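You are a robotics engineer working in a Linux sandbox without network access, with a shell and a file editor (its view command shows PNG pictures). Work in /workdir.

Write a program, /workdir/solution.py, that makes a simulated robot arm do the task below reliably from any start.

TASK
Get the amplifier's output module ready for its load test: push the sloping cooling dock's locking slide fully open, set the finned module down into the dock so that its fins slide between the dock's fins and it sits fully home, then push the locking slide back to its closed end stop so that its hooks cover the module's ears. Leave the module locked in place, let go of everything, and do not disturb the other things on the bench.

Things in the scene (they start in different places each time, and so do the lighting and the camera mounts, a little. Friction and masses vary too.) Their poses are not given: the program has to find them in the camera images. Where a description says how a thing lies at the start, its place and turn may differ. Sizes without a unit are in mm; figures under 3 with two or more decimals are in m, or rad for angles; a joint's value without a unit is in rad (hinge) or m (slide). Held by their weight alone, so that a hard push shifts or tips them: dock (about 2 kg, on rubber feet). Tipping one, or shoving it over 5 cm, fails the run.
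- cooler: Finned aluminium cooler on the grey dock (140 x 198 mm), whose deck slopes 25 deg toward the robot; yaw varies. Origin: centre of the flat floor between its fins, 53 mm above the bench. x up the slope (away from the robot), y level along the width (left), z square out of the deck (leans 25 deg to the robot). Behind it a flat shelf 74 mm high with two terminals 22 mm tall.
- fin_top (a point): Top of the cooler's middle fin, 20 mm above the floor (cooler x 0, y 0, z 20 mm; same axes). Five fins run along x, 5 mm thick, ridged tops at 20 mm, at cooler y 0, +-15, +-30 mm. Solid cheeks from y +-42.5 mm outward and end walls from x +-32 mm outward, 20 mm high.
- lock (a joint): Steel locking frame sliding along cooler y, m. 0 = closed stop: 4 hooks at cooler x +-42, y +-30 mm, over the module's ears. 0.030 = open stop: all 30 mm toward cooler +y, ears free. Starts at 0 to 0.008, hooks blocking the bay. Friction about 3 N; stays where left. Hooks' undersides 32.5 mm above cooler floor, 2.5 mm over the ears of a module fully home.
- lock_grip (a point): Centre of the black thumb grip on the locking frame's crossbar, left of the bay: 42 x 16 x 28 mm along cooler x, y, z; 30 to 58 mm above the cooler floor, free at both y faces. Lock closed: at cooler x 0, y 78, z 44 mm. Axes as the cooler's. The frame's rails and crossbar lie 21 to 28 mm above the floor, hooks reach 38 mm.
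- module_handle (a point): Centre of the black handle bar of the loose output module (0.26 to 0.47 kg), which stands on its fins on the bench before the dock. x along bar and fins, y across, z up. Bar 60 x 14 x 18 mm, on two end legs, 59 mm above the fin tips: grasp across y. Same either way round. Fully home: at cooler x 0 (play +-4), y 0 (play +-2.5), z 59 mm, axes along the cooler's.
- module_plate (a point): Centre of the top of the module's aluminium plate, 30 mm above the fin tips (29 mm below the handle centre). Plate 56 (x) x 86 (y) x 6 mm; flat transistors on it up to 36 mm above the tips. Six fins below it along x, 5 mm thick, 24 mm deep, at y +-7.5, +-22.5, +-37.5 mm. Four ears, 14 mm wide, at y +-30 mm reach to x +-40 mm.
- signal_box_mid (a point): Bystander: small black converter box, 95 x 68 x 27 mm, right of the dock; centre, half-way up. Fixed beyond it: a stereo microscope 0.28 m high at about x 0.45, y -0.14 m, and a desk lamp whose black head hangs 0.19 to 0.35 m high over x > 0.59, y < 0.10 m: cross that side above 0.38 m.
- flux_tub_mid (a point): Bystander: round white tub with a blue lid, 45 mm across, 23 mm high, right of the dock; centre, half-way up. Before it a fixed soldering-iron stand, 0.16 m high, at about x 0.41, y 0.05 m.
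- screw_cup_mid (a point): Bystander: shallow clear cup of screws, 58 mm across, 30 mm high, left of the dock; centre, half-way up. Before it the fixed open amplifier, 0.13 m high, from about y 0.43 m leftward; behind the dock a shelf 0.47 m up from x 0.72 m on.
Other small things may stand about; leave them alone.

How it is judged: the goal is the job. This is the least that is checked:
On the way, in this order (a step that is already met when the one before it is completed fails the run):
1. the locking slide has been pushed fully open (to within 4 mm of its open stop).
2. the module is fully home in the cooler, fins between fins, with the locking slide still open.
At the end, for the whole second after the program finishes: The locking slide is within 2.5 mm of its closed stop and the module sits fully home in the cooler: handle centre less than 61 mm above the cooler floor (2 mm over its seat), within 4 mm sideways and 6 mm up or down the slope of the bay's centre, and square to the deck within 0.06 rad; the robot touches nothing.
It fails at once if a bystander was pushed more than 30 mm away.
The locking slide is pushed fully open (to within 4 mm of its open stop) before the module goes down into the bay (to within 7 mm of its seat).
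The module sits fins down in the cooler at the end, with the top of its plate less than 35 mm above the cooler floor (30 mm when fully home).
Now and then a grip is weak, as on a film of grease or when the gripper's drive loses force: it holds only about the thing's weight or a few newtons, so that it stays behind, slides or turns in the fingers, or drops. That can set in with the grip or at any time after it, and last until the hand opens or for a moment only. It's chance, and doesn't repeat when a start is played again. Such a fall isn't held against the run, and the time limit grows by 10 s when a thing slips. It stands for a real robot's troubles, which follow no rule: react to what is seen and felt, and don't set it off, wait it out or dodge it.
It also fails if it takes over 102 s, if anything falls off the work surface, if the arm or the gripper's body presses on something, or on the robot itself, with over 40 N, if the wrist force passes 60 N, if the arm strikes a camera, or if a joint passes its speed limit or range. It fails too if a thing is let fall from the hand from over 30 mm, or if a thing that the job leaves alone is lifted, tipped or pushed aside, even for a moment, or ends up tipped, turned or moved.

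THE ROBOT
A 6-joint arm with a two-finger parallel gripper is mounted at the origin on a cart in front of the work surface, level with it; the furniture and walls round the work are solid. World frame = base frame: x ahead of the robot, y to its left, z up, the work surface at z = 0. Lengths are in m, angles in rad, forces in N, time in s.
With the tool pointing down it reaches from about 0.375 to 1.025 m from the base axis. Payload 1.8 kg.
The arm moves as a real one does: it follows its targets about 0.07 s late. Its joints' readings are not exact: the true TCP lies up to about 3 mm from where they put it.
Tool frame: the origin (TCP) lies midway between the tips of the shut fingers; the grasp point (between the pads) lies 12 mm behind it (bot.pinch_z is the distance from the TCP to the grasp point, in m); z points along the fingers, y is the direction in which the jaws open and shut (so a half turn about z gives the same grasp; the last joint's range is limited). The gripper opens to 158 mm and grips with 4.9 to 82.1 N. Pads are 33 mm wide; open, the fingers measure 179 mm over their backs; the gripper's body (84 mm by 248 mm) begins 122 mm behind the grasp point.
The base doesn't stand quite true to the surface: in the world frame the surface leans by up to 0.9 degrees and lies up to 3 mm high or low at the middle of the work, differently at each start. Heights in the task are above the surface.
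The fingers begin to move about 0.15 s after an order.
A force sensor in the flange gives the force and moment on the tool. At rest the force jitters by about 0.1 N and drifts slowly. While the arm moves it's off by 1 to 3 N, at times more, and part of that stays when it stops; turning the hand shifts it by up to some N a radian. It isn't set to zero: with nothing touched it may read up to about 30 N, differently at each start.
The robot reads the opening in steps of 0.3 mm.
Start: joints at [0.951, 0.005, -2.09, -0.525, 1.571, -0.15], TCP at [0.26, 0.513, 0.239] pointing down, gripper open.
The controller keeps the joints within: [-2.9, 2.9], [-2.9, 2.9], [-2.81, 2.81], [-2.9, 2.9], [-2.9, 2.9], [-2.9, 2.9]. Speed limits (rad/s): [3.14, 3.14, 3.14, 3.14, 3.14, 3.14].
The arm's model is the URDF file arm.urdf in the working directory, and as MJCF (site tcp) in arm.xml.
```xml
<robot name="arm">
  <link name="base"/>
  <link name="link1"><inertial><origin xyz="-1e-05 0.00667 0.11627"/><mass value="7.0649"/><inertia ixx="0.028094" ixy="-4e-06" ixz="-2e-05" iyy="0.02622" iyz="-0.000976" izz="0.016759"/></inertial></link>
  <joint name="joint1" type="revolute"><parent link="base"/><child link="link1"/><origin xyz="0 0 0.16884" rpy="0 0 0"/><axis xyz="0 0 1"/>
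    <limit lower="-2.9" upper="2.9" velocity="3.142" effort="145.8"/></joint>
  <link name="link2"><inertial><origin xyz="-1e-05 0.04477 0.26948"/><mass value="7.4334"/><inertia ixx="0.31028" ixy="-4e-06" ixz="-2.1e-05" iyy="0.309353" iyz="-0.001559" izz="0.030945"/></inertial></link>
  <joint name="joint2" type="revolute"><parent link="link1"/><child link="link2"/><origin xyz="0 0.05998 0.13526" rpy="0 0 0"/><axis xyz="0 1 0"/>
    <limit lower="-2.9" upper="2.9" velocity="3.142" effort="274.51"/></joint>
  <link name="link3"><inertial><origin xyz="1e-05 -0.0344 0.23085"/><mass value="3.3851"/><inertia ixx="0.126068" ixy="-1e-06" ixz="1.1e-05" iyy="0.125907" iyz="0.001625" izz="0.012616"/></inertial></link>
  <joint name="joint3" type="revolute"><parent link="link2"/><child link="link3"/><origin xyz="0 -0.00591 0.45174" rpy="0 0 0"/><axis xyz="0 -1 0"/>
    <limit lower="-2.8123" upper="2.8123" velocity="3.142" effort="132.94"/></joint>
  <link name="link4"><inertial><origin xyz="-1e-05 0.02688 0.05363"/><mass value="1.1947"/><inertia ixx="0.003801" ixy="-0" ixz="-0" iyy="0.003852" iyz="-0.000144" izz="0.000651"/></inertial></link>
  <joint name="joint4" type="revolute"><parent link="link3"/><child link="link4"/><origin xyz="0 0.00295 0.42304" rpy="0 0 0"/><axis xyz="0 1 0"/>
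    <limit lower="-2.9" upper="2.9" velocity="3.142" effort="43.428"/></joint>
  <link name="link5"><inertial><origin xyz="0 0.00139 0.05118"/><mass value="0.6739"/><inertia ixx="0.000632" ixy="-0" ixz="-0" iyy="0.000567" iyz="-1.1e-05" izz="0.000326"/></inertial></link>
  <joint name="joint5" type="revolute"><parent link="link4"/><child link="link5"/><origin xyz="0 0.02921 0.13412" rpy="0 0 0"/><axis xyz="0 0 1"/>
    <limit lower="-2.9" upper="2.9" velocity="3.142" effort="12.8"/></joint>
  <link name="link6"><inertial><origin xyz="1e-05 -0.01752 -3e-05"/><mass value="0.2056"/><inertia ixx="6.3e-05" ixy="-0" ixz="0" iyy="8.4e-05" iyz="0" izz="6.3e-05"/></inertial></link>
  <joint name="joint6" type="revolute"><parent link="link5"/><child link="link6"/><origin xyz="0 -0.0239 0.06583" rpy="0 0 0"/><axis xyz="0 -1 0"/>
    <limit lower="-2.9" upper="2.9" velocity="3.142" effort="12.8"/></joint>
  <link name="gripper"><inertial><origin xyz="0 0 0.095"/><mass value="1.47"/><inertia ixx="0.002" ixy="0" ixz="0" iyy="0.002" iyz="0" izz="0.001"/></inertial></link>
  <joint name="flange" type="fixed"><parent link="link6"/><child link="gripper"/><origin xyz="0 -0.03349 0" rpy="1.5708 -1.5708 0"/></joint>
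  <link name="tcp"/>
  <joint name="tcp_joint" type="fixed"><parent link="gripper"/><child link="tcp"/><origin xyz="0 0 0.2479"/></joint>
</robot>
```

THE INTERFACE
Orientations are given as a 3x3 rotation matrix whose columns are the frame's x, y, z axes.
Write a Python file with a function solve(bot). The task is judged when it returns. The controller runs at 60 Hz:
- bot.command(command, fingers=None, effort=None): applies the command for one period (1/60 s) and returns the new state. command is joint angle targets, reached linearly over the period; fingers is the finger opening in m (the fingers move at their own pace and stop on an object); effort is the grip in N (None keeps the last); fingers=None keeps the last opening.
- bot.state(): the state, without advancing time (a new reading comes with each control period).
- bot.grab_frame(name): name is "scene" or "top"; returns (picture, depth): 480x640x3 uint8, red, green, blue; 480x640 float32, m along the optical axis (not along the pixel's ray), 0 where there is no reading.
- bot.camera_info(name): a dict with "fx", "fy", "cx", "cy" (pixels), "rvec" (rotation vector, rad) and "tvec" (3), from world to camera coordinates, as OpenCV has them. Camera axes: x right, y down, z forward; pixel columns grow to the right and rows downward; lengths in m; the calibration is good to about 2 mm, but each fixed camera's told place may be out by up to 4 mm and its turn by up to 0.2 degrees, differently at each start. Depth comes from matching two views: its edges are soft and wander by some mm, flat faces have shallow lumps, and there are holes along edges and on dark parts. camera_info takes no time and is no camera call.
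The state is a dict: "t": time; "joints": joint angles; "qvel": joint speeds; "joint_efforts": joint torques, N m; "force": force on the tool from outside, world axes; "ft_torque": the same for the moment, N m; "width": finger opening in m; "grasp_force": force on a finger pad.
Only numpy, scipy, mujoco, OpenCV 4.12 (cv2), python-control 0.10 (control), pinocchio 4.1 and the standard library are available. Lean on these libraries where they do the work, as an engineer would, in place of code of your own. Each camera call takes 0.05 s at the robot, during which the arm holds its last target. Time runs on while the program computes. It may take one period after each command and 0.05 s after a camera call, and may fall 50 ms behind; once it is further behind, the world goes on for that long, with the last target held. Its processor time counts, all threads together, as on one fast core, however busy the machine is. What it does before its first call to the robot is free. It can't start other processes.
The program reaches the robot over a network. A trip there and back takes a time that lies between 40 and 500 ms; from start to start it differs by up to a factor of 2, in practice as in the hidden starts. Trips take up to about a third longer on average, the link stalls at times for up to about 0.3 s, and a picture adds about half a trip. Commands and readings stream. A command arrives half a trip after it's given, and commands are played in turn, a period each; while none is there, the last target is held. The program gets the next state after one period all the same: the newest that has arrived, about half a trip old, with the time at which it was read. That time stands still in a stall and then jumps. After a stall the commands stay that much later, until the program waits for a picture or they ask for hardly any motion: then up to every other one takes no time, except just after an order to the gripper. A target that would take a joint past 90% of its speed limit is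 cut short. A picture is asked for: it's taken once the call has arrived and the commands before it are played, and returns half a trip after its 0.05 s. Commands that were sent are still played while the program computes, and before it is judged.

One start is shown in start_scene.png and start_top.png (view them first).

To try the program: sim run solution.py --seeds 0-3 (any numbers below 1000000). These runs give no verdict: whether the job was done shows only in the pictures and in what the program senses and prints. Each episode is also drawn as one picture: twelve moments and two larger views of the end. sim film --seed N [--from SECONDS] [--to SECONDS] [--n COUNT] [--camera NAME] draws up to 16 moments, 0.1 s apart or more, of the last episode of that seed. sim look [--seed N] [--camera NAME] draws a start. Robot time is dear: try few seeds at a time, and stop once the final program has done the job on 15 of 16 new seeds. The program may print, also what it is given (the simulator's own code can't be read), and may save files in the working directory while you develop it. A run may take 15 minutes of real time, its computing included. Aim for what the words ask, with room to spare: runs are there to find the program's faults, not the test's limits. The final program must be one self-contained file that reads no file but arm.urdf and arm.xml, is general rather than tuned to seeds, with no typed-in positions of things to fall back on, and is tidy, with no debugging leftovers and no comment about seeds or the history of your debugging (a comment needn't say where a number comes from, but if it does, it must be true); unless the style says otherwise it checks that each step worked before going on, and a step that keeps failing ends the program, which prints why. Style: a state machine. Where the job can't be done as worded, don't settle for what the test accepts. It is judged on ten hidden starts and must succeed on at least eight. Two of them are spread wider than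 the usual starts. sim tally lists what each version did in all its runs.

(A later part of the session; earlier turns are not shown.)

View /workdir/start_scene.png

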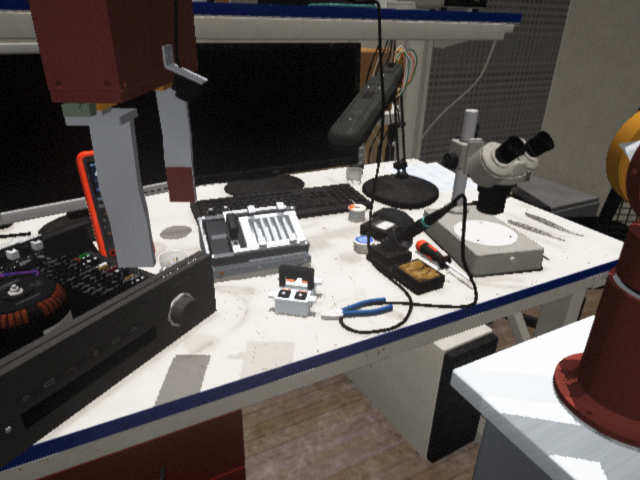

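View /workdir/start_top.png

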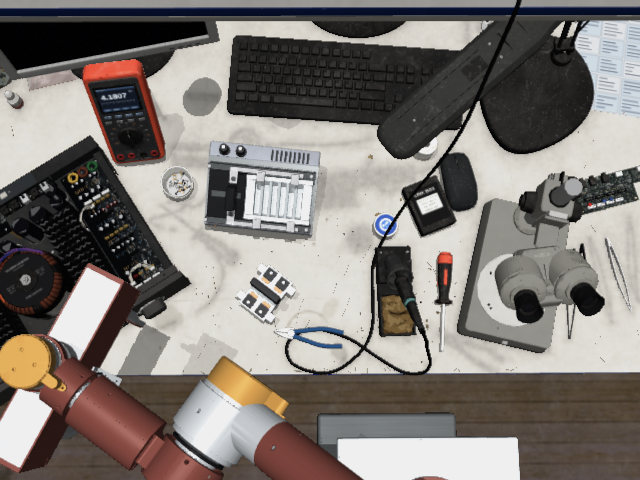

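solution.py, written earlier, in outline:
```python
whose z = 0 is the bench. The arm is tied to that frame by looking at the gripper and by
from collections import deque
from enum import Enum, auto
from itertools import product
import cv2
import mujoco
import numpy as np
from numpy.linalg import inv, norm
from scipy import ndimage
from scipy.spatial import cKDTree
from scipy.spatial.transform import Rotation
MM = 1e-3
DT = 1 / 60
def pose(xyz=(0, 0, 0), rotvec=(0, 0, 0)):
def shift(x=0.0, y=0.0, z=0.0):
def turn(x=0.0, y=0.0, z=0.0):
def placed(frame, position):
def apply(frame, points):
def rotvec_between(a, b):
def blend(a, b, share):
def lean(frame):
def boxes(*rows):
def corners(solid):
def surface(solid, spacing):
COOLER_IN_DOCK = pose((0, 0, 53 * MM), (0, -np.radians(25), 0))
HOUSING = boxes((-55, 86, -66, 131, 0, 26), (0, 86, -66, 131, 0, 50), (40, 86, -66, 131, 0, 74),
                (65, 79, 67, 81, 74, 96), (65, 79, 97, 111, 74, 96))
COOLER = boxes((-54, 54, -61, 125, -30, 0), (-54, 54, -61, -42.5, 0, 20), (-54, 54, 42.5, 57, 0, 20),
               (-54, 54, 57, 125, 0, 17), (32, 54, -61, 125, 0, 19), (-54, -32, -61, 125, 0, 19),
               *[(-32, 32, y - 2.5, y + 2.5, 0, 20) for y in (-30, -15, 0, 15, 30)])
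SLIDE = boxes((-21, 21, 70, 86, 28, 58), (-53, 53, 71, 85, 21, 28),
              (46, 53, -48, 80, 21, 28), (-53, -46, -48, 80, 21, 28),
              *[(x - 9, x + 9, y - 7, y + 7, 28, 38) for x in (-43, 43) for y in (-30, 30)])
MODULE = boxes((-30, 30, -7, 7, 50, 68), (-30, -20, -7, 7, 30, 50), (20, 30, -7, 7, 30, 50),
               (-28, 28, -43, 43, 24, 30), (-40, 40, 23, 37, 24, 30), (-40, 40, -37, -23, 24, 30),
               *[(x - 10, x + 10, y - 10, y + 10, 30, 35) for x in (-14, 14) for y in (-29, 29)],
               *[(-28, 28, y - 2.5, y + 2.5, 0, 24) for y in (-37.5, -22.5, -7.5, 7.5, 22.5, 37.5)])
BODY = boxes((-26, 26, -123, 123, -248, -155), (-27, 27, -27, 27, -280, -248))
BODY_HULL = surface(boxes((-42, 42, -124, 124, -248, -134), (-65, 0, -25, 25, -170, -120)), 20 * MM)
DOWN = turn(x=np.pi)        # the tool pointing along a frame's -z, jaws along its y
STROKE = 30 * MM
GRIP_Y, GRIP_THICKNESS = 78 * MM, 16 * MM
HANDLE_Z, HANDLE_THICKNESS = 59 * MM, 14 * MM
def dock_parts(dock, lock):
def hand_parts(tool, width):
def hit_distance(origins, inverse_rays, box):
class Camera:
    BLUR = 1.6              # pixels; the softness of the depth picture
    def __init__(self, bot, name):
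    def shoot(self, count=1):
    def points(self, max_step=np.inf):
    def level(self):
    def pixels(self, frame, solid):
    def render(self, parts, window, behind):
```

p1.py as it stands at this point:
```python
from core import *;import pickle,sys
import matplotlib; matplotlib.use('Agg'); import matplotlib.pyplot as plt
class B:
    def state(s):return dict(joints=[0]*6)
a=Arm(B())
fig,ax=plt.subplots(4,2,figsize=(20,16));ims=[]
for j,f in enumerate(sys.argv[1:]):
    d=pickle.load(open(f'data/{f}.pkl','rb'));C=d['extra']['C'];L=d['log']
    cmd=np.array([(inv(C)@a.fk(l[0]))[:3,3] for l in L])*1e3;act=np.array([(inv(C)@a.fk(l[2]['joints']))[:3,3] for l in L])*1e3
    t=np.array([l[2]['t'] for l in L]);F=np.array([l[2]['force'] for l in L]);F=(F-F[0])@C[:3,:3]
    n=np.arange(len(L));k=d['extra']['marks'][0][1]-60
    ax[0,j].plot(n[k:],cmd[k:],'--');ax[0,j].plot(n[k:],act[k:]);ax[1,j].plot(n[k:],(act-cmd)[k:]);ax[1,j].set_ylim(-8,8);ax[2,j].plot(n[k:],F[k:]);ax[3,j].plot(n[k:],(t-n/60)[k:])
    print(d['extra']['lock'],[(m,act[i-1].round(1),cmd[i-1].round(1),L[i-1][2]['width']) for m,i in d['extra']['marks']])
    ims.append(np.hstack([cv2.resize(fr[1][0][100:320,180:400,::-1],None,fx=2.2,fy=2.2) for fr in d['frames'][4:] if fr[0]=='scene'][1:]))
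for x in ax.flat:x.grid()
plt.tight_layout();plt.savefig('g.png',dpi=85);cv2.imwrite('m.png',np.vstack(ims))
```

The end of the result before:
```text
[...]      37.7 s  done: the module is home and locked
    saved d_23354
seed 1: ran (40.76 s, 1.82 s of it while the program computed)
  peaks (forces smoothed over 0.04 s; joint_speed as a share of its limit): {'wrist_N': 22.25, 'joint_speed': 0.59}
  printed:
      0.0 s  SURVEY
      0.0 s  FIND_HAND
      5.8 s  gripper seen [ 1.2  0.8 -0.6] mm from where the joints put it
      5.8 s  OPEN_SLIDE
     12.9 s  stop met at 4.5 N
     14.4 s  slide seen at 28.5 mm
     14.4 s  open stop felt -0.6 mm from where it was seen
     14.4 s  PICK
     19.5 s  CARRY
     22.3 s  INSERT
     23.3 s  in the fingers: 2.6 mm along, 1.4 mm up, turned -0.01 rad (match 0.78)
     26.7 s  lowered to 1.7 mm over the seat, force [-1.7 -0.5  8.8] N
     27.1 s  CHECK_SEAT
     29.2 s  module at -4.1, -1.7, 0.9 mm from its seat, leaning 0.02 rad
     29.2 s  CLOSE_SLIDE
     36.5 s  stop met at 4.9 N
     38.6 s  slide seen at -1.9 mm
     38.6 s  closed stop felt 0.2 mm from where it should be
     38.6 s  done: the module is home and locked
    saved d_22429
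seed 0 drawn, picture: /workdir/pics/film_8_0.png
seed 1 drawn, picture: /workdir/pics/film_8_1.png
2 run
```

```bash
cd /workdir; cat > p3.py <<'E'
import solution as S,numpy as np,pickle,sys
import matplotlib; matplotlib.use('Agg'); import matplotlib.pyplot as plt
class B:
    def state(s):return dict(joints=[0]*6)
a=S.Arm(B());N=len(sys.argv)-1
fig,ax=plt.subplots(3*N,1,figsize=(22,9*N))
for j,f in enumerate(sys.argv[1:]):
    d=pickle.load(open(f'data/{f}.pkl','rb'));ev=d['extra']['ev'];e=ev[-1][3];a.work=e['work'];C=e['dock']@S.COOLER_IN_DOCK;L=d['log']
    cmd=np.array([(S.inv(C)@a.forward(l[0]))[:3,3] for l in L])*1e3;act=np.array([(S.inv(C)@a.forward(l[2]['joints']))[:3,3] for l in L])*1e3
    t=np.array([l[2]['t'] for l in L]);F=np.array([l[2]['force'] for l in L]);F=(F-F[ev[3][1]])@C[:3,:3]
    ax[3*j].plot(t,cmd,'--');ax[3*j].set_prop_cycle(None);ax[3*j].plot(t,act);ax[3*j].set_ylim(-30,150);ax[3*j+1].plot(t,F)
    ax[3*j+2].plot(t,[l[2]['width']*1e3 for l in L]);ax[3*j+2].plot(t,[l[2]['grasp_force'] for l in L]);ax[3*j+2].set_ylim(0,70)
    for x in ev:
        if x[0].isupper():ax[3*j+2].text(t[min(x[1],len(t)-1)],60,x[0])
    print([(x[0],np.round(x[3]['dock'][:2,3]*1e3,1),np.round(x[3]['dock'][1,0],3)) for x in ev if x[0].isupper() and x[3]['dock'] is not None])
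for x in ax.flat:x.grid()
plt.tight_layout();plt.savefig('g.png',dpi=85)
E
python p3.py d_23354 d_22429
```

View /workdir/g.png

View /workdir/pics/film_8_1.png

```text
[('FIND_HAND', array([573.8, 169.4]), np.float64(0.154)), ('OPEN_SLIDE', array([573.8, 169.4]), np.float64(0.154)), ('PICK', array([573.5, 169.5]), np.float64(0.151)), ('CARRY', array([573.5, 169.5]), np.float64(0.151)), ('INSERT', array([573.5, 169.5]), np.float64(0.151)), ('CHECK_SEAT', array([573.5, 169.5]), np.float64(0.151)), ('CLOSE_SLIDE', array([573.6, 169.3]), np.float64(0.149))]
[('FIND_HAND', array([599. , 259.5]), np.float64(0.129)), ('OPEN_SLIDE', array([599. , 259.5]), np.float64(0.129)), ('PICK', array([598.8, 259.4]), np.float64(0.133)), ('CARRY', array([598.8, 259.4]), np.float64(0.133)), ('INSERT', array([598.8, 259.4]), np.float64(0.133)), ('CHECK_SEAT', array([598.8, 259.4]), np.float64(0.133)), ('CLOSE_SLIDE', array([599.4, 259.6]), np.float64(0.14))]
```

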